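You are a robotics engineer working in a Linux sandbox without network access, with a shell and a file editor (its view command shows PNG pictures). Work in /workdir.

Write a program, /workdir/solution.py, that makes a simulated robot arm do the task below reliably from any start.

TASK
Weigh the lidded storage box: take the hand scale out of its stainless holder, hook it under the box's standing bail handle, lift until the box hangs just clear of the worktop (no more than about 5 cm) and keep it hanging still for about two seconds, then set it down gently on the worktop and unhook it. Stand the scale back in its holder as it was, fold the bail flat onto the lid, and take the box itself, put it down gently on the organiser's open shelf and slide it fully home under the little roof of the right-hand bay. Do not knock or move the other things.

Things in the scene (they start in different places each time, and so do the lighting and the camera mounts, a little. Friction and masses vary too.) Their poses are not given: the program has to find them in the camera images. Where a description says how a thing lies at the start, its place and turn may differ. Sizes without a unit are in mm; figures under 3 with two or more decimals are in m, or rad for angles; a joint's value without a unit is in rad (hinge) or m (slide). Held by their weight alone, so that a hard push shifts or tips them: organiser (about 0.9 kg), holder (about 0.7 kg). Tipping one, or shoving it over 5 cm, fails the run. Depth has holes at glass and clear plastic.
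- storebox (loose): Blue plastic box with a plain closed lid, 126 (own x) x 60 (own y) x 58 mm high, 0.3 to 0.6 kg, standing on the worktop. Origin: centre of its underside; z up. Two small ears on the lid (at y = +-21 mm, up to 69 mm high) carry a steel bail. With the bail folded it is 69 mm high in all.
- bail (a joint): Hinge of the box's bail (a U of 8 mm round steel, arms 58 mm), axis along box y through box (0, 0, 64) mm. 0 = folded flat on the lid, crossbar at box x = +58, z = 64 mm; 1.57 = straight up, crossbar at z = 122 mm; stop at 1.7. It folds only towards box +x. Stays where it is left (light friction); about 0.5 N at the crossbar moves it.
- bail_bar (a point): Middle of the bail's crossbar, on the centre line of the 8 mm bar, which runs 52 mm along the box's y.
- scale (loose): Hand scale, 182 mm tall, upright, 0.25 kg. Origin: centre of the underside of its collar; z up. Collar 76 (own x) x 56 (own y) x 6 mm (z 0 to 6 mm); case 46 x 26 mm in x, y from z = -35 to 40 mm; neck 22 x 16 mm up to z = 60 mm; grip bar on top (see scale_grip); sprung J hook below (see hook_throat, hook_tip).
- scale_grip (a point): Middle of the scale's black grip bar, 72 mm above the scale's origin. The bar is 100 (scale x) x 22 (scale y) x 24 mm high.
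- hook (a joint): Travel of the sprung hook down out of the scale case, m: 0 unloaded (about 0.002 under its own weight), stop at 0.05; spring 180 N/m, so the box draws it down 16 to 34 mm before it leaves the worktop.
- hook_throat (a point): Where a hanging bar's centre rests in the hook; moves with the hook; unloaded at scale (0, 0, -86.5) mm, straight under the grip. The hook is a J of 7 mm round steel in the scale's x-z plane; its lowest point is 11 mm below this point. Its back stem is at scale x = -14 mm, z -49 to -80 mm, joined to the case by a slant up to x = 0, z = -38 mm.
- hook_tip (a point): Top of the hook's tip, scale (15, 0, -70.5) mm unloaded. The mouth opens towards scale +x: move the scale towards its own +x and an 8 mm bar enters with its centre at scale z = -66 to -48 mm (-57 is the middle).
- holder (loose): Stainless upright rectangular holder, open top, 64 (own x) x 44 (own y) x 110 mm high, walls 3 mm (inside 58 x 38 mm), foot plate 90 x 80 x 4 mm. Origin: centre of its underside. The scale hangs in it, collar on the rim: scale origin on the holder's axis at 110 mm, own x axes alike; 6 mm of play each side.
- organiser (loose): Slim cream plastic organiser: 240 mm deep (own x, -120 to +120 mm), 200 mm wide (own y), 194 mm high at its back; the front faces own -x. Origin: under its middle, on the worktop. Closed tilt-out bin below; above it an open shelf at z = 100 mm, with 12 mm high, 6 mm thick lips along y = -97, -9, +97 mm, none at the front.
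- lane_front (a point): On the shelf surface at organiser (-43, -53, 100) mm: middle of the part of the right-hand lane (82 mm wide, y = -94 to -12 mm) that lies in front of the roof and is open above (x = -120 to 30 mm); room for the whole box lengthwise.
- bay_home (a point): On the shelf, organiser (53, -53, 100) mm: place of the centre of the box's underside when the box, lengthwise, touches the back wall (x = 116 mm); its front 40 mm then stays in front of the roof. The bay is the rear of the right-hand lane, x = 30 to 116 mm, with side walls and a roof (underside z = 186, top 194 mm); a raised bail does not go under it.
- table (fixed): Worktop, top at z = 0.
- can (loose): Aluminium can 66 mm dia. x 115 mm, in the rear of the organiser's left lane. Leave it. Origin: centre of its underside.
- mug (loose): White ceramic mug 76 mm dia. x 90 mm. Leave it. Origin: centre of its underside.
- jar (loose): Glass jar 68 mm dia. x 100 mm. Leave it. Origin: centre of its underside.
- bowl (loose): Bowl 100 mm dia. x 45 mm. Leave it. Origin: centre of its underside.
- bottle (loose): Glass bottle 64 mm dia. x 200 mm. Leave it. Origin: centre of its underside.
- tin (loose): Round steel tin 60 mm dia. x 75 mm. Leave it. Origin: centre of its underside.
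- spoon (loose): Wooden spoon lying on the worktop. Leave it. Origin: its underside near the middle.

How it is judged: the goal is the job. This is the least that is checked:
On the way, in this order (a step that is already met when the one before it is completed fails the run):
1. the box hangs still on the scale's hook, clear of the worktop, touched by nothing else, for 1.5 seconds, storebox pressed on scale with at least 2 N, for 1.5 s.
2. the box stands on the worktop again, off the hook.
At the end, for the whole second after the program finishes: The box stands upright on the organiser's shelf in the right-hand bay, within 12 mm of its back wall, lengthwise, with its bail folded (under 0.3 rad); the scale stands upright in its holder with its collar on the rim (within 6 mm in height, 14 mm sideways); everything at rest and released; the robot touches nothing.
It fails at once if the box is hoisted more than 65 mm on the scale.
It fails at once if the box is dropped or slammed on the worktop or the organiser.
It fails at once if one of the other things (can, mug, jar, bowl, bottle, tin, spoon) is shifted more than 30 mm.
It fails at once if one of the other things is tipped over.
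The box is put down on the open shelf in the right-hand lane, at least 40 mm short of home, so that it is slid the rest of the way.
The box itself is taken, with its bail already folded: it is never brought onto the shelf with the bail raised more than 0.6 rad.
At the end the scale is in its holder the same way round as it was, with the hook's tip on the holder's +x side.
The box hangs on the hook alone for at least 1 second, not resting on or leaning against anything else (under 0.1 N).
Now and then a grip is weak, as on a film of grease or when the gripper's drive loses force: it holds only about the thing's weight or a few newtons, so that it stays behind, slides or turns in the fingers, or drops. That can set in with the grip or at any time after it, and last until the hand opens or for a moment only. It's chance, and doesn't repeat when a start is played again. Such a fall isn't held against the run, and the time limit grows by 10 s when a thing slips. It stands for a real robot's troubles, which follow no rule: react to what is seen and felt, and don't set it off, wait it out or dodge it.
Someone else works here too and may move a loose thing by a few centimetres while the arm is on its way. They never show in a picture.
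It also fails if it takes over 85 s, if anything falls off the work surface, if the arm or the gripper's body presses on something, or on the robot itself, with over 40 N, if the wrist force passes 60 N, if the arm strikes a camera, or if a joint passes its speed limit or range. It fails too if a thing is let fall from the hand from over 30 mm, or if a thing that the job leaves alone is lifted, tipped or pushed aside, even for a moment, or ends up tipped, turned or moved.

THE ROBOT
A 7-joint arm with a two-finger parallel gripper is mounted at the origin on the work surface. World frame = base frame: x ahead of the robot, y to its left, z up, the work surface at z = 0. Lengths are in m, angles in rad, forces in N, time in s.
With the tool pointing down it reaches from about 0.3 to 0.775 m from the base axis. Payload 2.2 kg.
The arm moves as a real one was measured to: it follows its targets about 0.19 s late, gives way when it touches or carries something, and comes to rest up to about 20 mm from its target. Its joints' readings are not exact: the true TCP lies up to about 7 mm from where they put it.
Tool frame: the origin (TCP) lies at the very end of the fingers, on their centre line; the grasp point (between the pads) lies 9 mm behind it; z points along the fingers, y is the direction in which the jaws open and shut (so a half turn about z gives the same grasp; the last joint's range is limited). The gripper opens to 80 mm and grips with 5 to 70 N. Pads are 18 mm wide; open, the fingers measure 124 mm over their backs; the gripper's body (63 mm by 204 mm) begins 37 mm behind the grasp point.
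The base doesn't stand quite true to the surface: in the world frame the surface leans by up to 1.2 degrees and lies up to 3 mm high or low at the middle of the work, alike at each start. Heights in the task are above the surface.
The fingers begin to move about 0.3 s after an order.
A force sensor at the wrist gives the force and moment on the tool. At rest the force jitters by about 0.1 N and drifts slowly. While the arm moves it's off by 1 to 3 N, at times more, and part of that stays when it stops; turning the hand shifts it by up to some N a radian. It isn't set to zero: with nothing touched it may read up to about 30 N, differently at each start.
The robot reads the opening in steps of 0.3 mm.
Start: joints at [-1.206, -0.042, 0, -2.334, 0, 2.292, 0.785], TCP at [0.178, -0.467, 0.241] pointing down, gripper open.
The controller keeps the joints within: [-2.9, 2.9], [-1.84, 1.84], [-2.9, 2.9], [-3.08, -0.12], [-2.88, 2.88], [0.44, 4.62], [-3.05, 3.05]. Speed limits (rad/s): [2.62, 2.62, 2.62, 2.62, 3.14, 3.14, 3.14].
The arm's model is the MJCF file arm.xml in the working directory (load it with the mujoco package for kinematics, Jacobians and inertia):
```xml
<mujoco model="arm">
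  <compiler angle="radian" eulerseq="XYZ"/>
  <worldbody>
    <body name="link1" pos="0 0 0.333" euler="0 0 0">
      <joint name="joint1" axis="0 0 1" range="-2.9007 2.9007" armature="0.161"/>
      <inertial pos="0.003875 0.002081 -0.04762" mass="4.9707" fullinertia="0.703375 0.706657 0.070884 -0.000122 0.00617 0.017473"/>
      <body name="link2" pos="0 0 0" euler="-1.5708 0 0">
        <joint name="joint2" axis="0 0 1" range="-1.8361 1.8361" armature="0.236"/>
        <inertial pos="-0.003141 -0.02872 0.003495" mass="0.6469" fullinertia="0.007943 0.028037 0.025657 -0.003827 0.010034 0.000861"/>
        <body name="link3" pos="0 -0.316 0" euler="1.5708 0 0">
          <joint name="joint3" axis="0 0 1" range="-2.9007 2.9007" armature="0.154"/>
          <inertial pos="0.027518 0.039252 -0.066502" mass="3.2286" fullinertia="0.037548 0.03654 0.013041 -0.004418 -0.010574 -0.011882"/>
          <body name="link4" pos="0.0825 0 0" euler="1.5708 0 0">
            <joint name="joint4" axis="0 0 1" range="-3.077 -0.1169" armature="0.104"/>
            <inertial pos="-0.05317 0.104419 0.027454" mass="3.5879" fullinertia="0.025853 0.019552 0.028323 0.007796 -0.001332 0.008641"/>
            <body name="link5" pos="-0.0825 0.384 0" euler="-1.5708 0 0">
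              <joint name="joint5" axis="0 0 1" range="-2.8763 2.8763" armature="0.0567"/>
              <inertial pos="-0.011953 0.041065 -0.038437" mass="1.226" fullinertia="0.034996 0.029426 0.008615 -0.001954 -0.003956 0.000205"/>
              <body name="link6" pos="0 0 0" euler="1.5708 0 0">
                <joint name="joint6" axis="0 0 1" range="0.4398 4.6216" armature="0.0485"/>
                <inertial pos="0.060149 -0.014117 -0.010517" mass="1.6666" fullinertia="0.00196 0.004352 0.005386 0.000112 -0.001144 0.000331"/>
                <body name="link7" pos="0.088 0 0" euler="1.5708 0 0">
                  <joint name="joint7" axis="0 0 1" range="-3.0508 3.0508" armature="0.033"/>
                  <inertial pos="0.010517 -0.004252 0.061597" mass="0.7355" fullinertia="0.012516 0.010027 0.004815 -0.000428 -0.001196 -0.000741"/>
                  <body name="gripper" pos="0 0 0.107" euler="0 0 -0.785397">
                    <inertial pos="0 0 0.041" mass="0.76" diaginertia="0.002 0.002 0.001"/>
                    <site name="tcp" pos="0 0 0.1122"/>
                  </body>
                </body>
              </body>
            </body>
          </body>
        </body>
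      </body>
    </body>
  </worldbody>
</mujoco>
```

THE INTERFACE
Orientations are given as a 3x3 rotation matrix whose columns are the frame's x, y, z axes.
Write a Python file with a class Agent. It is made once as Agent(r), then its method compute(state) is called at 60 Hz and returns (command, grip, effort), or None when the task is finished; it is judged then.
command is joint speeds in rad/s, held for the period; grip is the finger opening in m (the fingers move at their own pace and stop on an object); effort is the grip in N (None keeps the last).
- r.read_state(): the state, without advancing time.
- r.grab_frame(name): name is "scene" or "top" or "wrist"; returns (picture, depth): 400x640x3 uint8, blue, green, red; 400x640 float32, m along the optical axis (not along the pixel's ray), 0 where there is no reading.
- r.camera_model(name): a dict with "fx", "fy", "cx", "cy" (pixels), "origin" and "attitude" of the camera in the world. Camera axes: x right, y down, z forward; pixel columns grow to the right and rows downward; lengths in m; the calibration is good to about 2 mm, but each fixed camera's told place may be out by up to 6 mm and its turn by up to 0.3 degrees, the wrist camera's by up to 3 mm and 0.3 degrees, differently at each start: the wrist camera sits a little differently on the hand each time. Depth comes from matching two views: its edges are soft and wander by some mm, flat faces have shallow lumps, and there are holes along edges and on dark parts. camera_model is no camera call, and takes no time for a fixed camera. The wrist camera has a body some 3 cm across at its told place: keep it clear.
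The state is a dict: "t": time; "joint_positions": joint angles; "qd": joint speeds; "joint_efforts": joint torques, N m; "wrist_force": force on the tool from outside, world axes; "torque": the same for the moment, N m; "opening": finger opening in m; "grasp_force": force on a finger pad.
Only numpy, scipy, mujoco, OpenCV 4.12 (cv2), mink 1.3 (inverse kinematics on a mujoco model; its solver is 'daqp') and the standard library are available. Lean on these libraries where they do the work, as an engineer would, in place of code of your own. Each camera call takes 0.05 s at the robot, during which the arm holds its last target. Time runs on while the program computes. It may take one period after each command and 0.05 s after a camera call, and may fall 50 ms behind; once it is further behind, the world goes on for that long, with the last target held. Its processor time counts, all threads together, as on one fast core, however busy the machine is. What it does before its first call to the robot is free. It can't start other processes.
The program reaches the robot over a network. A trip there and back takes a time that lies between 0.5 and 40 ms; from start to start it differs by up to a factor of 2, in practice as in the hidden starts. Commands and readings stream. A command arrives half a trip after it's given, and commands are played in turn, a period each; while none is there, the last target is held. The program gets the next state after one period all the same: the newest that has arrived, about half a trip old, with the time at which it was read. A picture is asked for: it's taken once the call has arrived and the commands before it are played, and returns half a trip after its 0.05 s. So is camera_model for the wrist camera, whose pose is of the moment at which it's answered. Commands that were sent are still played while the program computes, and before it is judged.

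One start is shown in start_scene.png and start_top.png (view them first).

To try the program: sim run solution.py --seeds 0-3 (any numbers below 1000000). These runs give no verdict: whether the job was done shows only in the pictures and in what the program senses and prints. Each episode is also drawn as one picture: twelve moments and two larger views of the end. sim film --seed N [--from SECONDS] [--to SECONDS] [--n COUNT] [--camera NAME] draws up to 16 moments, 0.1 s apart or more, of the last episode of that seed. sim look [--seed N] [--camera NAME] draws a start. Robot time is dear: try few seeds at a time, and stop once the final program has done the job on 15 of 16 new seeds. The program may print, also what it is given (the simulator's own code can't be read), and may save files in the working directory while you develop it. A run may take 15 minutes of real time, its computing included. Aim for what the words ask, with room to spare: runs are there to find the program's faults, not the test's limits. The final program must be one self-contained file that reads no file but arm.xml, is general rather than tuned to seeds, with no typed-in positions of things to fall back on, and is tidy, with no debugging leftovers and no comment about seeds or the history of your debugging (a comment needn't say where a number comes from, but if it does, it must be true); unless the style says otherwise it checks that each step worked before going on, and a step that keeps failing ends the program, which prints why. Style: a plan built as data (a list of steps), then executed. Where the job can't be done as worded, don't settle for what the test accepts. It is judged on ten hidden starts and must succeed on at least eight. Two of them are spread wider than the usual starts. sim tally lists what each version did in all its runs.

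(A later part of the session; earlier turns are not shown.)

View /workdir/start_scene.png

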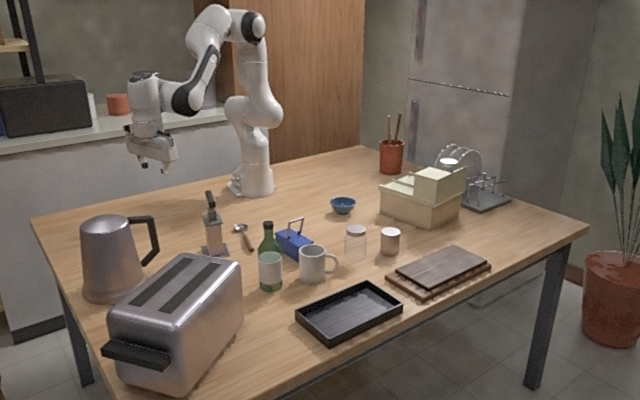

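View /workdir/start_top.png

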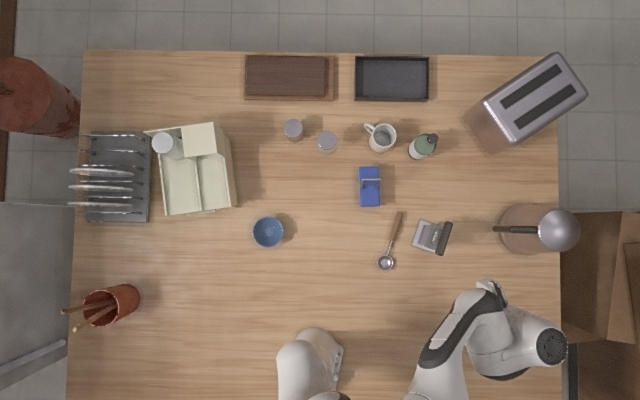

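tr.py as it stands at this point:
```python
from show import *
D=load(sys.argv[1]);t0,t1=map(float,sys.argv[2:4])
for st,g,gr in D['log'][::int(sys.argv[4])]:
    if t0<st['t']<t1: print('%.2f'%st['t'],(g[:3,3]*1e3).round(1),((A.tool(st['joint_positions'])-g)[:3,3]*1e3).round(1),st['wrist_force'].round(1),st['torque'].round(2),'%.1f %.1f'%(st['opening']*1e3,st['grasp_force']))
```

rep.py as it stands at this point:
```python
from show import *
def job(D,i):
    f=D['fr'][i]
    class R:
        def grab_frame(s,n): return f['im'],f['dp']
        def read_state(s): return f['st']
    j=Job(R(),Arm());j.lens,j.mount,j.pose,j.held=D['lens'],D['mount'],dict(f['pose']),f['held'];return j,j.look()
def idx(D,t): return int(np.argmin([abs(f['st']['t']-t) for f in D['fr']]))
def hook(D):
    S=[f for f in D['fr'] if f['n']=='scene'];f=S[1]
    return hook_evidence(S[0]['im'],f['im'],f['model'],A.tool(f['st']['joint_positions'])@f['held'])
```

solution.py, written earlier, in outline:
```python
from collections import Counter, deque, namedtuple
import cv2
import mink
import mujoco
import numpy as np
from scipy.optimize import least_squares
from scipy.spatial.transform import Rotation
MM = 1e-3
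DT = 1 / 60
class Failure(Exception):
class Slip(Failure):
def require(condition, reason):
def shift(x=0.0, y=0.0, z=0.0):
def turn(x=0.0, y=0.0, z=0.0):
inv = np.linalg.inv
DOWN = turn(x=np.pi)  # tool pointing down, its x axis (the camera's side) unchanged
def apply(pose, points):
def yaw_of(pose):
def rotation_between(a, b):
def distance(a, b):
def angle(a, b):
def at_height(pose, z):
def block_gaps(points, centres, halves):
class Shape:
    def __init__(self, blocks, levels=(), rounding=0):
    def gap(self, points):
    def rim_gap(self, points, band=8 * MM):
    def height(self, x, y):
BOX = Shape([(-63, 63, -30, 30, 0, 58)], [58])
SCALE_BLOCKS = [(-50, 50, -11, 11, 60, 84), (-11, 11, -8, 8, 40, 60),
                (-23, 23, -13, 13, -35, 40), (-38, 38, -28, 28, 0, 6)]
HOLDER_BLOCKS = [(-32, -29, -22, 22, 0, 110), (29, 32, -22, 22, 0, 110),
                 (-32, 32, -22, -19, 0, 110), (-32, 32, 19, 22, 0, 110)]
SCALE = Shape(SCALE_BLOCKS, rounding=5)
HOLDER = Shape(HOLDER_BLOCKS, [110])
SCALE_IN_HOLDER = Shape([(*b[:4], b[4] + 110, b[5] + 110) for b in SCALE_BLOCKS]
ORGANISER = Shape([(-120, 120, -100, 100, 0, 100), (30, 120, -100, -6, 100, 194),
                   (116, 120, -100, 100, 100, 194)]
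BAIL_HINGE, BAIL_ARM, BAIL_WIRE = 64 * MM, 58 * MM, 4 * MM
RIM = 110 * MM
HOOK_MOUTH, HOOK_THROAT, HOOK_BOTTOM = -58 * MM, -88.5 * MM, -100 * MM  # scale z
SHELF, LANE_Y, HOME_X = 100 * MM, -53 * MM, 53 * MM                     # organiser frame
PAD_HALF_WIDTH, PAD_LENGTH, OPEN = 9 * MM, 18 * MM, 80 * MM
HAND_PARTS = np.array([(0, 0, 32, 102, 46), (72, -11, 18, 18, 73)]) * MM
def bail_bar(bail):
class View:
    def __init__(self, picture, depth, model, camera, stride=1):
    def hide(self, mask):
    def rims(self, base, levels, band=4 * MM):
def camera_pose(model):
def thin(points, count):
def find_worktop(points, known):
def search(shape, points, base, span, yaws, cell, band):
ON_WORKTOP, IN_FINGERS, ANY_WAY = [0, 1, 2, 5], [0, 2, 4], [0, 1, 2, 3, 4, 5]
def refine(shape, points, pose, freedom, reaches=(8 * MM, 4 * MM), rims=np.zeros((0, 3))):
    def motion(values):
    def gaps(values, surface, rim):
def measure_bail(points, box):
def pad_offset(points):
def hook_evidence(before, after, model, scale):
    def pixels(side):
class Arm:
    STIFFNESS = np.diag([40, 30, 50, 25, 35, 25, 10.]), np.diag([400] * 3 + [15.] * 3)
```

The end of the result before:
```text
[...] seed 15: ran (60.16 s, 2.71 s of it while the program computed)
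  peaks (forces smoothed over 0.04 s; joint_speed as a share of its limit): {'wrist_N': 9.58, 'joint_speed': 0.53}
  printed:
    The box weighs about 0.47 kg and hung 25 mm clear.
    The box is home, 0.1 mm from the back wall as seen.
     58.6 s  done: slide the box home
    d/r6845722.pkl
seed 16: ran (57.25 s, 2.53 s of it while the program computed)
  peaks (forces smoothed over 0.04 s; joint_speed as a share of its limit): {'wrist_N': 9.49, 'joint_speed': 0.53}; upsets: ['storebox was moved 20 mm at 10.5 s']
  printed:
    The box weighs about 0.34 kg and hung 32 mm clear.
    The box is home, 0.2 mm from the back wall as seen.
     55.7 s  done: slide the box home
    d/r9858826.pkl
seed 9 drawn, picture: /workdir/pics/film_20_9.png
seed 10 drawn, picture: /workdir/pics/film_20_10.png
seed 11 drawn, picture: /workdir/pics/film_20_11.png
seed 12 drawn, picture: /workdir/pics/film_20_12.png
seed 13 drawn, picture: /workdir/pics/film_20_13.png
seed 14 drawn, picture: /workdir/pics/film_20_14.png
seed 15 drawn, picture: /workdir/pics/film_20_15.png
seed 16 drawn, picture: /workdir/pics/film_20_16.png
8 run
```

```bash
cd /workdir; python3 show.py 15426194 24 36; cp m.png m2.png; python3 tr.py 13408074 5 8.5 5; python3 show.py 13408074 38 52;  python3 - <<'E'
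from rep import *
import solution
for fn in sorted(glob.glob('d/r*.pkl'),key=os.path.getmtime)[-11:]:
    D=load(fn[3:-4]);out=[]
    try: out.append('hook %.2f'%hook(D))
    except Exception as e: pass
    S=solution.search
    for i,f in enumerate(D['fr'][:-1]):
        nx=D['fr'][i+1]
        if f['n']=='wrist' and f['held'] is not None and f['st']['opening']<.03 and 20<f['st']['t'] and not np.allclose(nx['pose']['holder'],f['pose']['holder']):
            j,v=job(D,i);j.worktop=find_worktop(v.points[v.smooth],None);j.measure_held(SCALE,v)
            def s2(*a): r=S(*a);out.append('%.2f'%r[1]);return r
            solution.search=s2;p=j.locate('holder',HOLDER,v,least=-1);solution.search=S;out.append(sh(inv(f['pose']['holder'])@p))
    print(fn,*out)
E
```

View /workdir/m2.png

```text
27.4 wrist [ 437.7 -504.8  294.     8.9] held [-0.28 -0.   55.92  0.45] 1.55 F [-2.44  3.73 -5.64] 59.9
29.9 wrist [ 437.5 -505.3  293.9    9.2] held [-0.31 -0.   55.95  0.42] h[ 474.2 -508.     3.1    8.5] 1.55 F [-2.54  3.8  -5.21] 59.9
30.6 wrist [ 470.  -502.1  293.8    8.7] held [-0.35 -0.   55.92  0.44] 1.55 F [-2.32  3.96 -5.43] 59.9
31.8 wrist [ 471.6 -503.7  215.7    8.6] held [-0.28 -0.   55.99  0.39] 1.55 F [-2.22  3.8  -5.05] 59.9
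32.9 wrist [ 472.9 -505.3  172.7    8.5] held None 1.55 F [-2.5   3.96 -5.29] 59.9
35.0 wrist [ 471.8 -503.8  226.6    8.3] held None h[ 475.  -509.     2.2    8.6] 1.55 F [-2.43  3.69 -3.23] 0.0
5.06 [ 475.1 -406.4  168.8] [0.2 0.1 0.2] [-3.7  0.7 -2.7] [0.05 0.07 0.04] 21.7 59.9
5.27 [ 475.1 -406.4  169.1] [ 0.2  0.1 -0.4] [-3.2  1.  -3.6] [ 0.14 -0.05  0.05] 22.0 14.2
5.35 [ 475.2 -406.3  171.4] [ 0.1  0.1 -2.7] [-3.5  0.7 -3.7] [0.03 0.01 0.06] 22.0 13.5
5.43 [ 475.2 -406.3  175.6] [ 0.1  0.  -6.7] [-3.2  0.7 -5.8] [ 0.08 -0.02  0.05] 22.0 13.5
5.52 [ 475.3 -406.3  180.1] [ 0.3 -0.1 -9.9] [-3.6  0.9 -5.2] [ 0.12 -0.03  0.06] 22.0 13.5
5.60 [ 475.3 -406.3  182.9] [  0.7  -0.4 -10. ] [-3.1  0.8 -5.3] [ 0.17 -0.05  0.06] 22.0 13.5
5.68 [ 475.4 -406.3  183.5] [ 1.1 -0.8 -7.5] [-2.9  0.1 -5.4] [ 0.17 -0.05  0.05] 22.0 13.5
5.77 [ 475.4 -406.3  183.5] [ 1.5 -1.2 -5.1] [-2.8  0.9 -5. ] [ 0.17 -0.04  0.05] 22.0 13.5
5.85 [ 475.4 -406.3  183.5] [ 1.8 -1.5 -3.3] [-3.3  1.2 -5.8] [ 0.19 -0.05  0.06] 22.0 13.5
5.93 [ 475.4 -406.3  183.5] [ 2.1 -1.8 -1.9] [-3.5  0.8 -5.2] [ 0.19 -0.04  0.06] 22.0 13.5
6.14 [ 475.4 -406.3  183.5] [ 2.2 -2.  -1. ] [-3.2  1.1 -5.3] [ 0.19 -0.07  0.06] 22.0 13.5
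6.34 [ 475.4 -406.3  183.5] [ 2.  -1.9 -1.1] [-3.   0.6 -5. ] [ 0.12 -0.13  0.05] 22.0 13.5
6.42 [ 476.8 -406.7  183.5] [ 0.6 -1.5 -1.1] [-2.7  0.7 -4.9] [ 0.13 -0.15  0.04] 22.0 13.5
6.51 [ 477.9 -407.1  183.6] [-0.3 -1.  -1.1] [-3.4  0.3 -4.1] [-0.1   0.14  0.04] 22.0 13.5
6.59 [ 477.9 -407.1  183.6] [-0.3 -1.  -1.1] [-3.4  0.4 -5.6] [-0.1   0.01  0.05] 22.0 13.5
6.67 [ 477.9 -407.1  183.6] [-0.5 -1.2 -1. ] [-2.9  0.4 -5.3] [ 0.05 -0.07  0.04] 22.0 13.5
6.76 [ 477.9 -407.1  183.6] [-0.5 -1.2 -1. ] [-3.1  0.2 -5.4] [-0.03  0.    0.04] 22.0 13.5
6.84 [ 477.9 -407.1  183.6] [-0.5 -1.2 -1. ] [-3.3  0.2 -5.4] [-0.03  0.01  0.04] 22.0 13.5
7.04 [ 477.9 -407.1  183.7] [-0.4 -1.2 -1. ] [-3.7  0.2 -5.4] [-0.    0.04  0.04] 22.0 13.5
7.12 [ 477.8 -407.1  184.7] [-0.3 -1.3 -1.7] [-3.2 -0.1 -5.9] [-0.03  0.01  0.05] 22.0 13.5
7.21 [ 477.8 -407.   185.5] [-0.6 -1.  -1.5] [-2.8 -0.5 -5.5] [-0.11 -0.01  0.05] 22.0 13.5
7.29 [ 477.8 -407.   185.6] [-1.3 -0.4 -0.1] [-3.1 -0.5 -5.5] [-0.14  0.02  0.05] 22.0 13.5
7.38 [ 477.8 -407.   185.6] [-1.5 -0.2  0.9] [-3.1 -0.7 -5.1] [-0.13  0.05  0.06] 22.0 13.5
7.46 [ 477.8 -407.   185.6] [-1.5 -0.2  1. ] [-3.4 -0.4 -4.4] [-0.16  0.07  0.05] 22.0 13.5
7.54 [ 477.8 -407.   185.6] [-1.5 -0.2  1. ] [-3.6 -0.7 -4.8] [-0.15  0.07  0.05] 22.0 13.5
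7.75 [ 477.8 -407.   185.1] [-1.5 -0.2  1.5] [-3.6 -0.5 -4.7] [-0.14  0.08  0.05] 22.0 13.5
7.83 [ 477.8 -407.   183.8] [-1.6 -0.1  2.5] [-3.7 -0.1 -2.7] [-0.16  0.14  0.05] 22.0 13.5
7.92 [ 477.8 -407.1  182.6] [-1.6 -0.1  3.8] [-4.  -0.7 -4. ] [-0.23  0.13  0.05] 22.0 13.5
8.00 [ 477.8 -407.1  181.3] [-1.6 -0.1  5. ] [-3.8 -0.8 -3.5] [-0.23  0.12  0.05] 22.0 13.5
8.08 [ 477.8 -407.1  180.1] [-1.6 -0.1  6.1] [-3.7 -0.8 -2.9] [-0.25  0.15  0.05] 22.0 13.5
8.17 [ 477.9 -407.1  178.8] [-1.4 -0.3  6.8] [-4.1 -0.8 -2.4] [-0.22  0.13  0.04] 22.0 13.5
8.25 [ 477.9 -407.1  177.6] [-1.1 -0.6  6.4] [-3.4 -0.8 -2. ] [-0.14  0.08  0.06] 22.0 13.5
8.33 [ 477.9 -407.1  176.3] [-0.8 -0.6  4.9] [-3.7 -0.6 -2.6] [-0.13  0.06  0.06] 22.0 13.5
8.42 [ 477.9 -407.1  176.3] [-0.7 -0.5  1.9] [-3.8 -0.6 -3.1] [-0.21  0.07  0.05] 22.0 13.5
39.3 wrist [ 475.7 -406.   226.8  -18.7] held None h[ 480.4 -412.1    3.1  -18.2] 1.58 F [-3.6   0.32 -4.18] 0.0
41.7 wrist [ 495.2 -106.4  183.   -17.2] held None b[ 504.1 -124.2    5.   -16.9] 1.6 F [-3.7   0.06 -3.96] 0.0
42.8 wrist [ 477.4 -116.6  178.6  -17.1] held None b[ 503.6 -123.6    5.2  -17.4] 1.6 F [-3.47  0.22 -4.33] 0.0
44.8 wrist [ 503.9 -124.3  116.4  -17.3] held None b[ 502.8 -123.3    4.6  -17.2] 1.27 F [-3.57  0.33 -4.59] 0.2
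48.8 wrist [ 501.9 -124.6  109.3  -17.2] held None b[ 504.4 -123.     4.1  -16.7] 0.11 F [-3.43 -0.04 -4.45] 0.0
49.9 wrist [ 500.5 -122.1   91.6  -16.8] held [ 0.52  0.   32.74  0.  ] b[ 504.6 -123.3    4.5  -17.1] 0.11 F [-3.42  0.29 -4.13] 0.0
51.7 wrist [ 503.4 -122.8   37.2  -17. ] held [ 0.52 -0.   32.58  0.97] 0.11 F [-3.66 -0.11 -3.92] 60.0
d/r214563492.pkl hook 0.40 0.22 [1.3 0.1 0.3 1.7]
d/r214563493.pkl hook 0.25 0.15 [ 1.5 -0.8 -0.5 -5.5]
d/r214563544.pkl hook 0.18 0.16 [ 1.5 -1.5 -0.8  0. ]
d/r7670054.pkl hook 0.32 0.34 [ 1.6 -0.5 -0.4 -0.7]
d/r15426194.pkl hook 0.38 0.29 [ 3.  -3.1  1.  -0.6]
d/r5511803.pkl hook 0.42 0.43 [ 1.3 -0.4  0.6 -0. ]
d/r13408074.pkl hook 0.42 0.31 [ 2.1  1.4  1.2 -1.2]
d/r12234429.pkl hook 0.38 0.24 [ 2.2  0.4 -0.1 -0.5]
d/r12266242.pkl hook 0.18 0.31 [ 1.3  0.2 -0.   0.8]
d/r9858826.pkl hook 0.44 0.25 [ 1.3  0.2  0.6 -0.6]
d/r6845722.pkl hook 0.38 0.32 [ 1.6  0.5 -0.4 -0.1]
```

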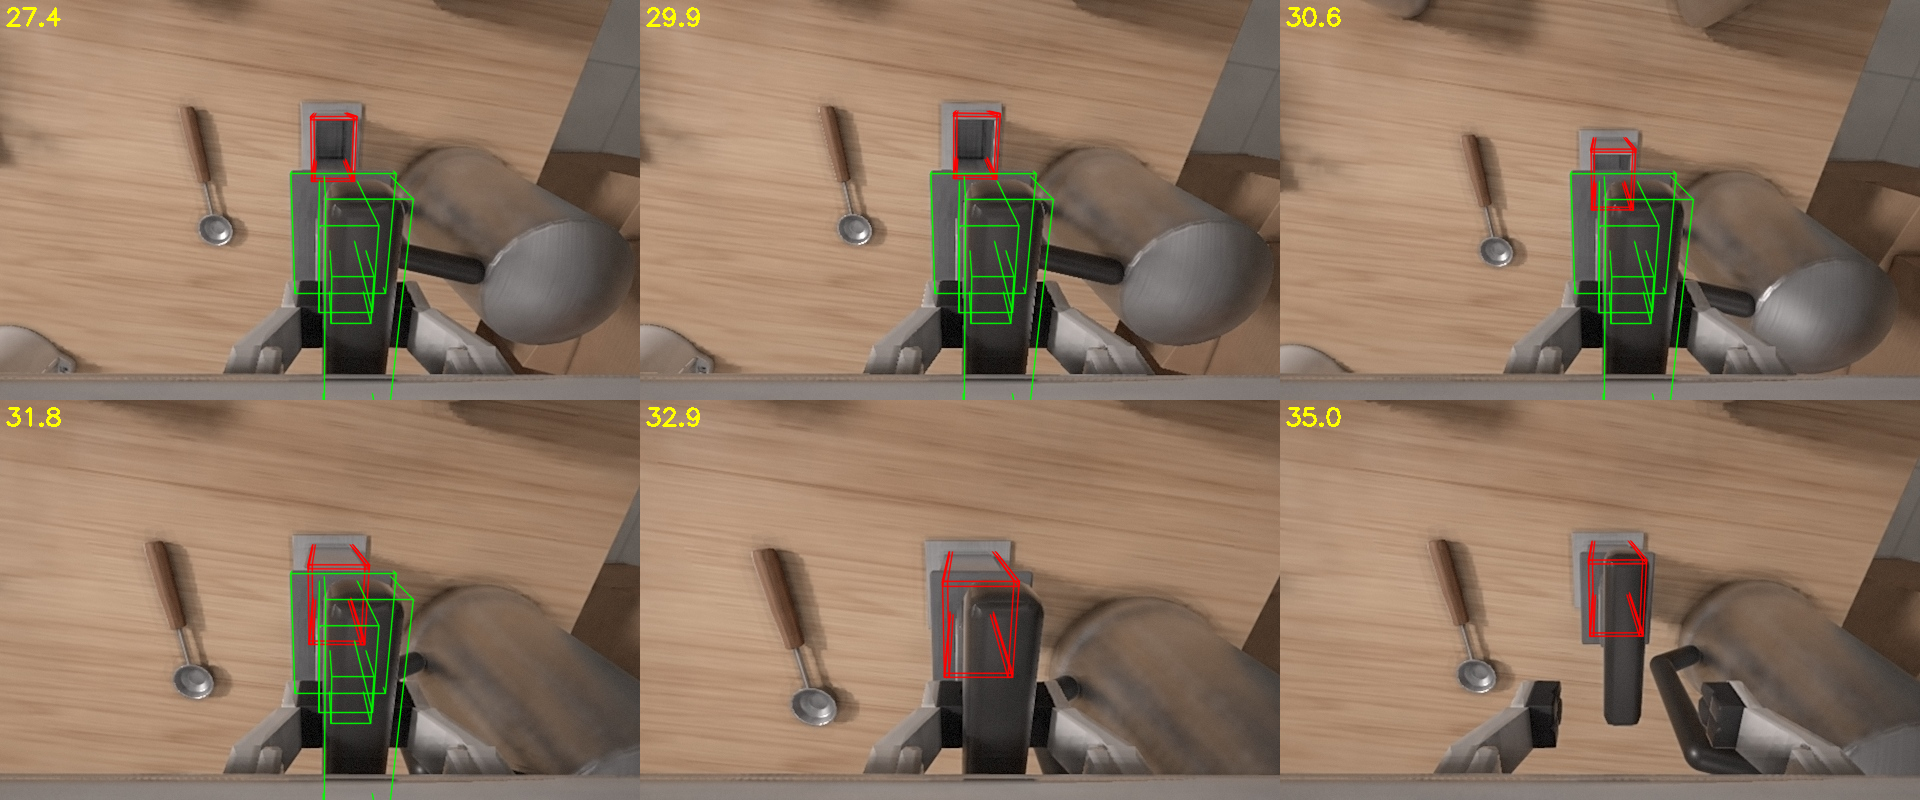

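```bash
cd /workdir; python3 tr.py 13408074 46.6 48.3 4; cat > st.py <<'E'
from rep import *
def runs(n): 
    for fn in sorted(glob.glob('d/r*.pkl'),key=os.path.getmtime)[-n:]: yield fn[3:-4],load(fn[3:-4])
def fulljob(D):
    F={}
    for f in D['fr']: F.setdefault(f['n'],f)
    class R:
        def grab_frame(s,n): return F[n]['im'],F[n]['dp']
        def camera_model(s,n): return D['lens'] if n=='wrist' else F[n]['model']
    j=Job(R(),Arm());j.arm.sense(F['wrist']['st']);list(j.survey());return j
E
python3 - <<'E'
from st import *
import solution
for k,D in runs(11):
    sc=[];S=solution.search
    def s2(*a): r=S(*a);sc.append(round(float(r[1]),2));return r
    solution.search=s2;j=fulljob(D);solution.search=S
    H=j.pose['holder'];B=j.pose['box'];rb=j.room(B@shift(z=.032)@DOWN),j.room(B@shift(.058,0,.068)@DOWN)
    j.outline.pop('holder')
    print(k,sc,sh(H),sh(B),sh(j.pose['organiser']),'room',np.array([j.room(H@shift(z=RIM)@j.SCALE_GRASP),*rb])*1e3,'bail %.2f'%D['fr'][-1]['bail'] if D['fr'][-1]['bail'] is not None else [round(f['bail'],2) for f in D['fr'] if f['bail'] is not None][-1])
for k,t in (('214225518',37.3),('214225710',3.8),('214563544',32.6),('13408074',40.9),('12234429',11.4),('9858826',10.5)):
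    D=load(k);st=min(D['log'],key=lambda l:abs(l[0]['t']-t))[0];f=D['fr'][max(3,idx(D,t)-1)];print(k,sh(A.tool(st['joint_positions'])),sh(f['pose']['box']),distance(A.tool(st['joint_positions']),f['pose']['box']),[round(g['st']['t'],1) for g in D['fr'] if abs(g['st']['t']-t)<2])
E
python3 show.py 13408074 48 53 >/dev/null
```

View /workdir/m.png

```text
46.62 [ 547.7 -137.5  121.6] [-2.6  0.7  2.6] [-3.5  0.3 -4. ] [-0.02 -0.01  0.06] 0.3 0.0
46.68 [ 548.1 -137.6  118.9] [-2.8  0.8  4.4] [-4.2  0.  -3.8] [-0.01  0.01  0.06] 0.3 0.0
46.75 [ 548.8 -137.8  114.1] [-2.8  0.8  6.9] [-3.3  0.3 -3.4] [-0.03  0.    0.06] 0.3 0.0
46.82 [ 549.8 -138.1  107.5] [-2.5  0.8  9.2] [-3.6 -0.  -4.1] [-0.04 -0.02  0.06] 0.3 0.0
46.88 [ 551.  -138.5  100. ] [-2.   0.7 10.7] [-3.7 -0.5 -3.9] [-0.04 -0.02  0.05] 0.3 0.0
46.95 [ 552.1 -138.8   92.5] [-0.8  0.5 11.1] [-2.8  0.2 -3.5] [-0.06 -0.11  0.05] 0.3 0.4
47.02 [ 553.1 -139.1   86.1] [ 0.4  0.2 10.7] [-3.1 -0.1 -4.5] [-0.06 -0.13  0.05] 0.3 0.2
47.08 [ 553.8 -139.3   81.4] [0.4 0.2 8.9] [-2.6  0.  -4.2] [-0.05 -0.11  0.05] 0.3 0.2
47.15 [ 554.2 -139.4   78.8] [-0.4  0.5  6.4] [-3.   0.4 -4.1] [-0.03 -0.07  0.05] 0.3 0.1
47.22 [ 554.4 -139.5   78.1] [-1.6  0.8  4.1] [-3.3  0.1 -4.4] [-0.03 -0.02  0.05] 0.3 0.1
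47.28 [ 554.4 -139.5   78. ] [-1.9  0.8  3.2] [-3.4 -0.  -4. ] [-0.03 -0.01  0.05] 0.3 0.1
47.35 [ 554.4 -139.5   78. ] [-1.6  0.8  3.2] [-3.4  0.2 -3.8] [-0.03 -0.04  0.05] 0.3 0.0
47.42 [ 554.4 -139.5   77. ] [-1.6  0.8  3.9] [-3.3 -0.3 -3.8] [-0.04 -0.05  0.06] 0.3 0.1
47.48 [ 554.4 -139.5   75.7] [-1.6  0.8  4.5] [-4.6  0.5 -3.7] [0.05 0.3  0.03] 0.3 0.1
47.55 [ 554.4 -139.5   74.4] [-0.4  0.5  4.4] [-3.3 -0.7 -3.2] [-0.03  0.01  0.06] 0.3 0.1
47.62 [ 554.5 -139.5   73. ] [0.5 0.2 3.1] [-3.7  0.2 -3.3] [-0.02 -0.02  0.07] 0.3 0.1
47.68 [ 554.5 -139.5   71.7] [0.7 0.2 1.4] [-4.   0.2 -3.5] [-0.03 -0.06  0.05] 0.3 0.1
47.75 [ 555.4 -139.4   71.4] [ 0.2 -0.1 -0.1] [-8.1  1.7  6.4] [0.24 1.04 0.05] 0.3 5.9
47.82 [ 555.4 -139.4   73.9] [ 0.5 -0.2 -2.2] [-4.1  0.4  1.4] [0.04 0.06 0.06] 0.3 2.7
47.88 [ 555.4 -139.4   80.6] [ 0.9 -0.3 -8.2] [-3.4  0.1 -4.5] [-0.04 -0.04  0.06] 0.3 0.0
47.95 [ 555.4 -139.4   90.2] [  1.8  -0.5 -14.9] [-2.8  0.1 -5.3] [-0.04 -0.02  0.06] 0.3 0.0
48.02 [ 555.4 -139.4   99.9] [  2.3  -0.6 -18.1] [-2.8  0.7 -4.4] [-0.04 -0.03  0.05] 0.3 0.0
48.08 [ 554.8 -139.2  106.8] [  2.9  -0.8 -16.4] [-4.2  1.  -3.7] [-0.04 -0.02  0.05] 2.0 0.0
48.15 [ 551.1 -138.1  109.4] [  6.1  -1.8 -10.8] [-2.7  1.  -3.1] [-0.04 -0.05  0.06] 7.5 0.0
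48.22 [ 543.4 -135.8  109.6] [12.1 -3.7 -5.7] [-2.1 -0.1 -2.8] [-0.07 -0.17  0.06] 13.6 0.0
48.28 [ 532.5 -132.5  109.6] [16.6 -5.3 -4. ] [-2.2 -0.  -3.1] [-0.08 -0.15  0.07] 20.3 0.0
214563492 [0.78, 0.62, 0.58] [ 520.  -215.    -1.5   -0. ] [525.  -10.   -0.    7.5] [514.  408.    2.8  -0. ] room [134.25  57.44  45.39] bail 0.00
214563493 [0.77, 0.77, 0.64] [ 535.  -450.     0.4   22.5] [ 510.  -105.     2.1  -30. ] [578.  384.    5.5  -0. ] room [48.13 39.49 40.01] bail 0.00
214563544 [0.78, 0.73, 0.51] [ 525.  -440.     3.3   -7.5] [ 460.  -170.     4.7  -22.5] [522.  392.    8.7  -0. ] room [55.59 65.88 62.62] bail 0.00
7670054 [0.76, 0.72, 0.65] [ 470.  -225.     2.9  -15. ] [465.  110.    6.3  -7.5] [490.  352.    9.   -7.5] room [150.43  37.86  38.03] bail 0.00
15426194 [0.77, 0.79, 0.54] [ 465.  -495.     2.7    7.5] [435.   45.    5.7  15. ] [474.  272.    7.1  -7.5] room [33.06 24.52  8.3 ] bail 0.00
5511803 [0.77, 0.74, 0.48] [ 470.  -295.    -0.3    7.5] [480.  110.    3.7  30. ] [538.  352.    6.6  -0. ] room [129.32  42.88  15.91] bail 0.00
13408074 [0.77, 0.71, 0.45] [ 485.  -400.    -3.7  -15. ] [ 515.  -110.    -1.7  -15. ] [530.  384.    1.4   7.5] room [43.33 47.63 54.08] bail 0.11
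12234429 [0.78, 0.67, 0.46] [ 470.  -450.    -1.8  -22.5] [ 515.  -135.     0.6   -0. ] [554.  344.    4.1  15. ] room [21.43 53.98 40.37] bail 0.00
12266242 [0.76, 0.75, 0.47] [ 540.  -250.     2.2   -0. ] [560.   30.    3.8 -22.5] [490.  408.    5.6   7.5] room [88.73 33.06 32.8 ] bail 0.00
9858826 [0.81, 0.75, 0.55] [ 555.  -355.     2.9    7.5] [445.   50.    3.6  30. ] [482.  296.    4.6  -0. ] room [79.54 44.23 14.74] bail 0.00
6845722 [0.78, 0.71, 0.51] [ 485.  -445.    -2.9  -22.5] [510.  -20.    0.8  22.5] [530.  408.    4.5  -7.5] room [26.51 74.78 63.31] bail 0.00
214225518 [552.9  50.2 207.4  -9.9] [586.1  46.6   6.5 -10. ] 0.2036286844427848 [35.3, 38.2]
214225710 [ 459.1 -375.2  179.1   28.6] [ 450.  -130.     4.4  -15. ] 0.30119974609372097 [2.5, 3.3, 5.8]
214563544 [ 445.5 -159.4  190.1  -22.6] [ 473.5 -169.6    4.6  -22.8] 0.18782788572275994 [30.9, 33.3, 34.2]
13408074 [ 494.7 -107.3  200.5  -17.3] [ 523.6 -114.5    7.   -17.2] 0.1957658436715084 [39.3, 41.7, 42.8]
12234429 [ 490.1 -143.   278.5    3.5] [ 515.  -135.     0.6   -0. ] 0.2791155275832915 [9.6, 9.6, 10.7, 11.8, 12.5]
9858826 [431.3  38.8 281.3  27.3] [445.   50.    3.6  30. ] 0.2783306589980712 [9.2, 9.3, 9.7, 10.9, 11.8]
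```

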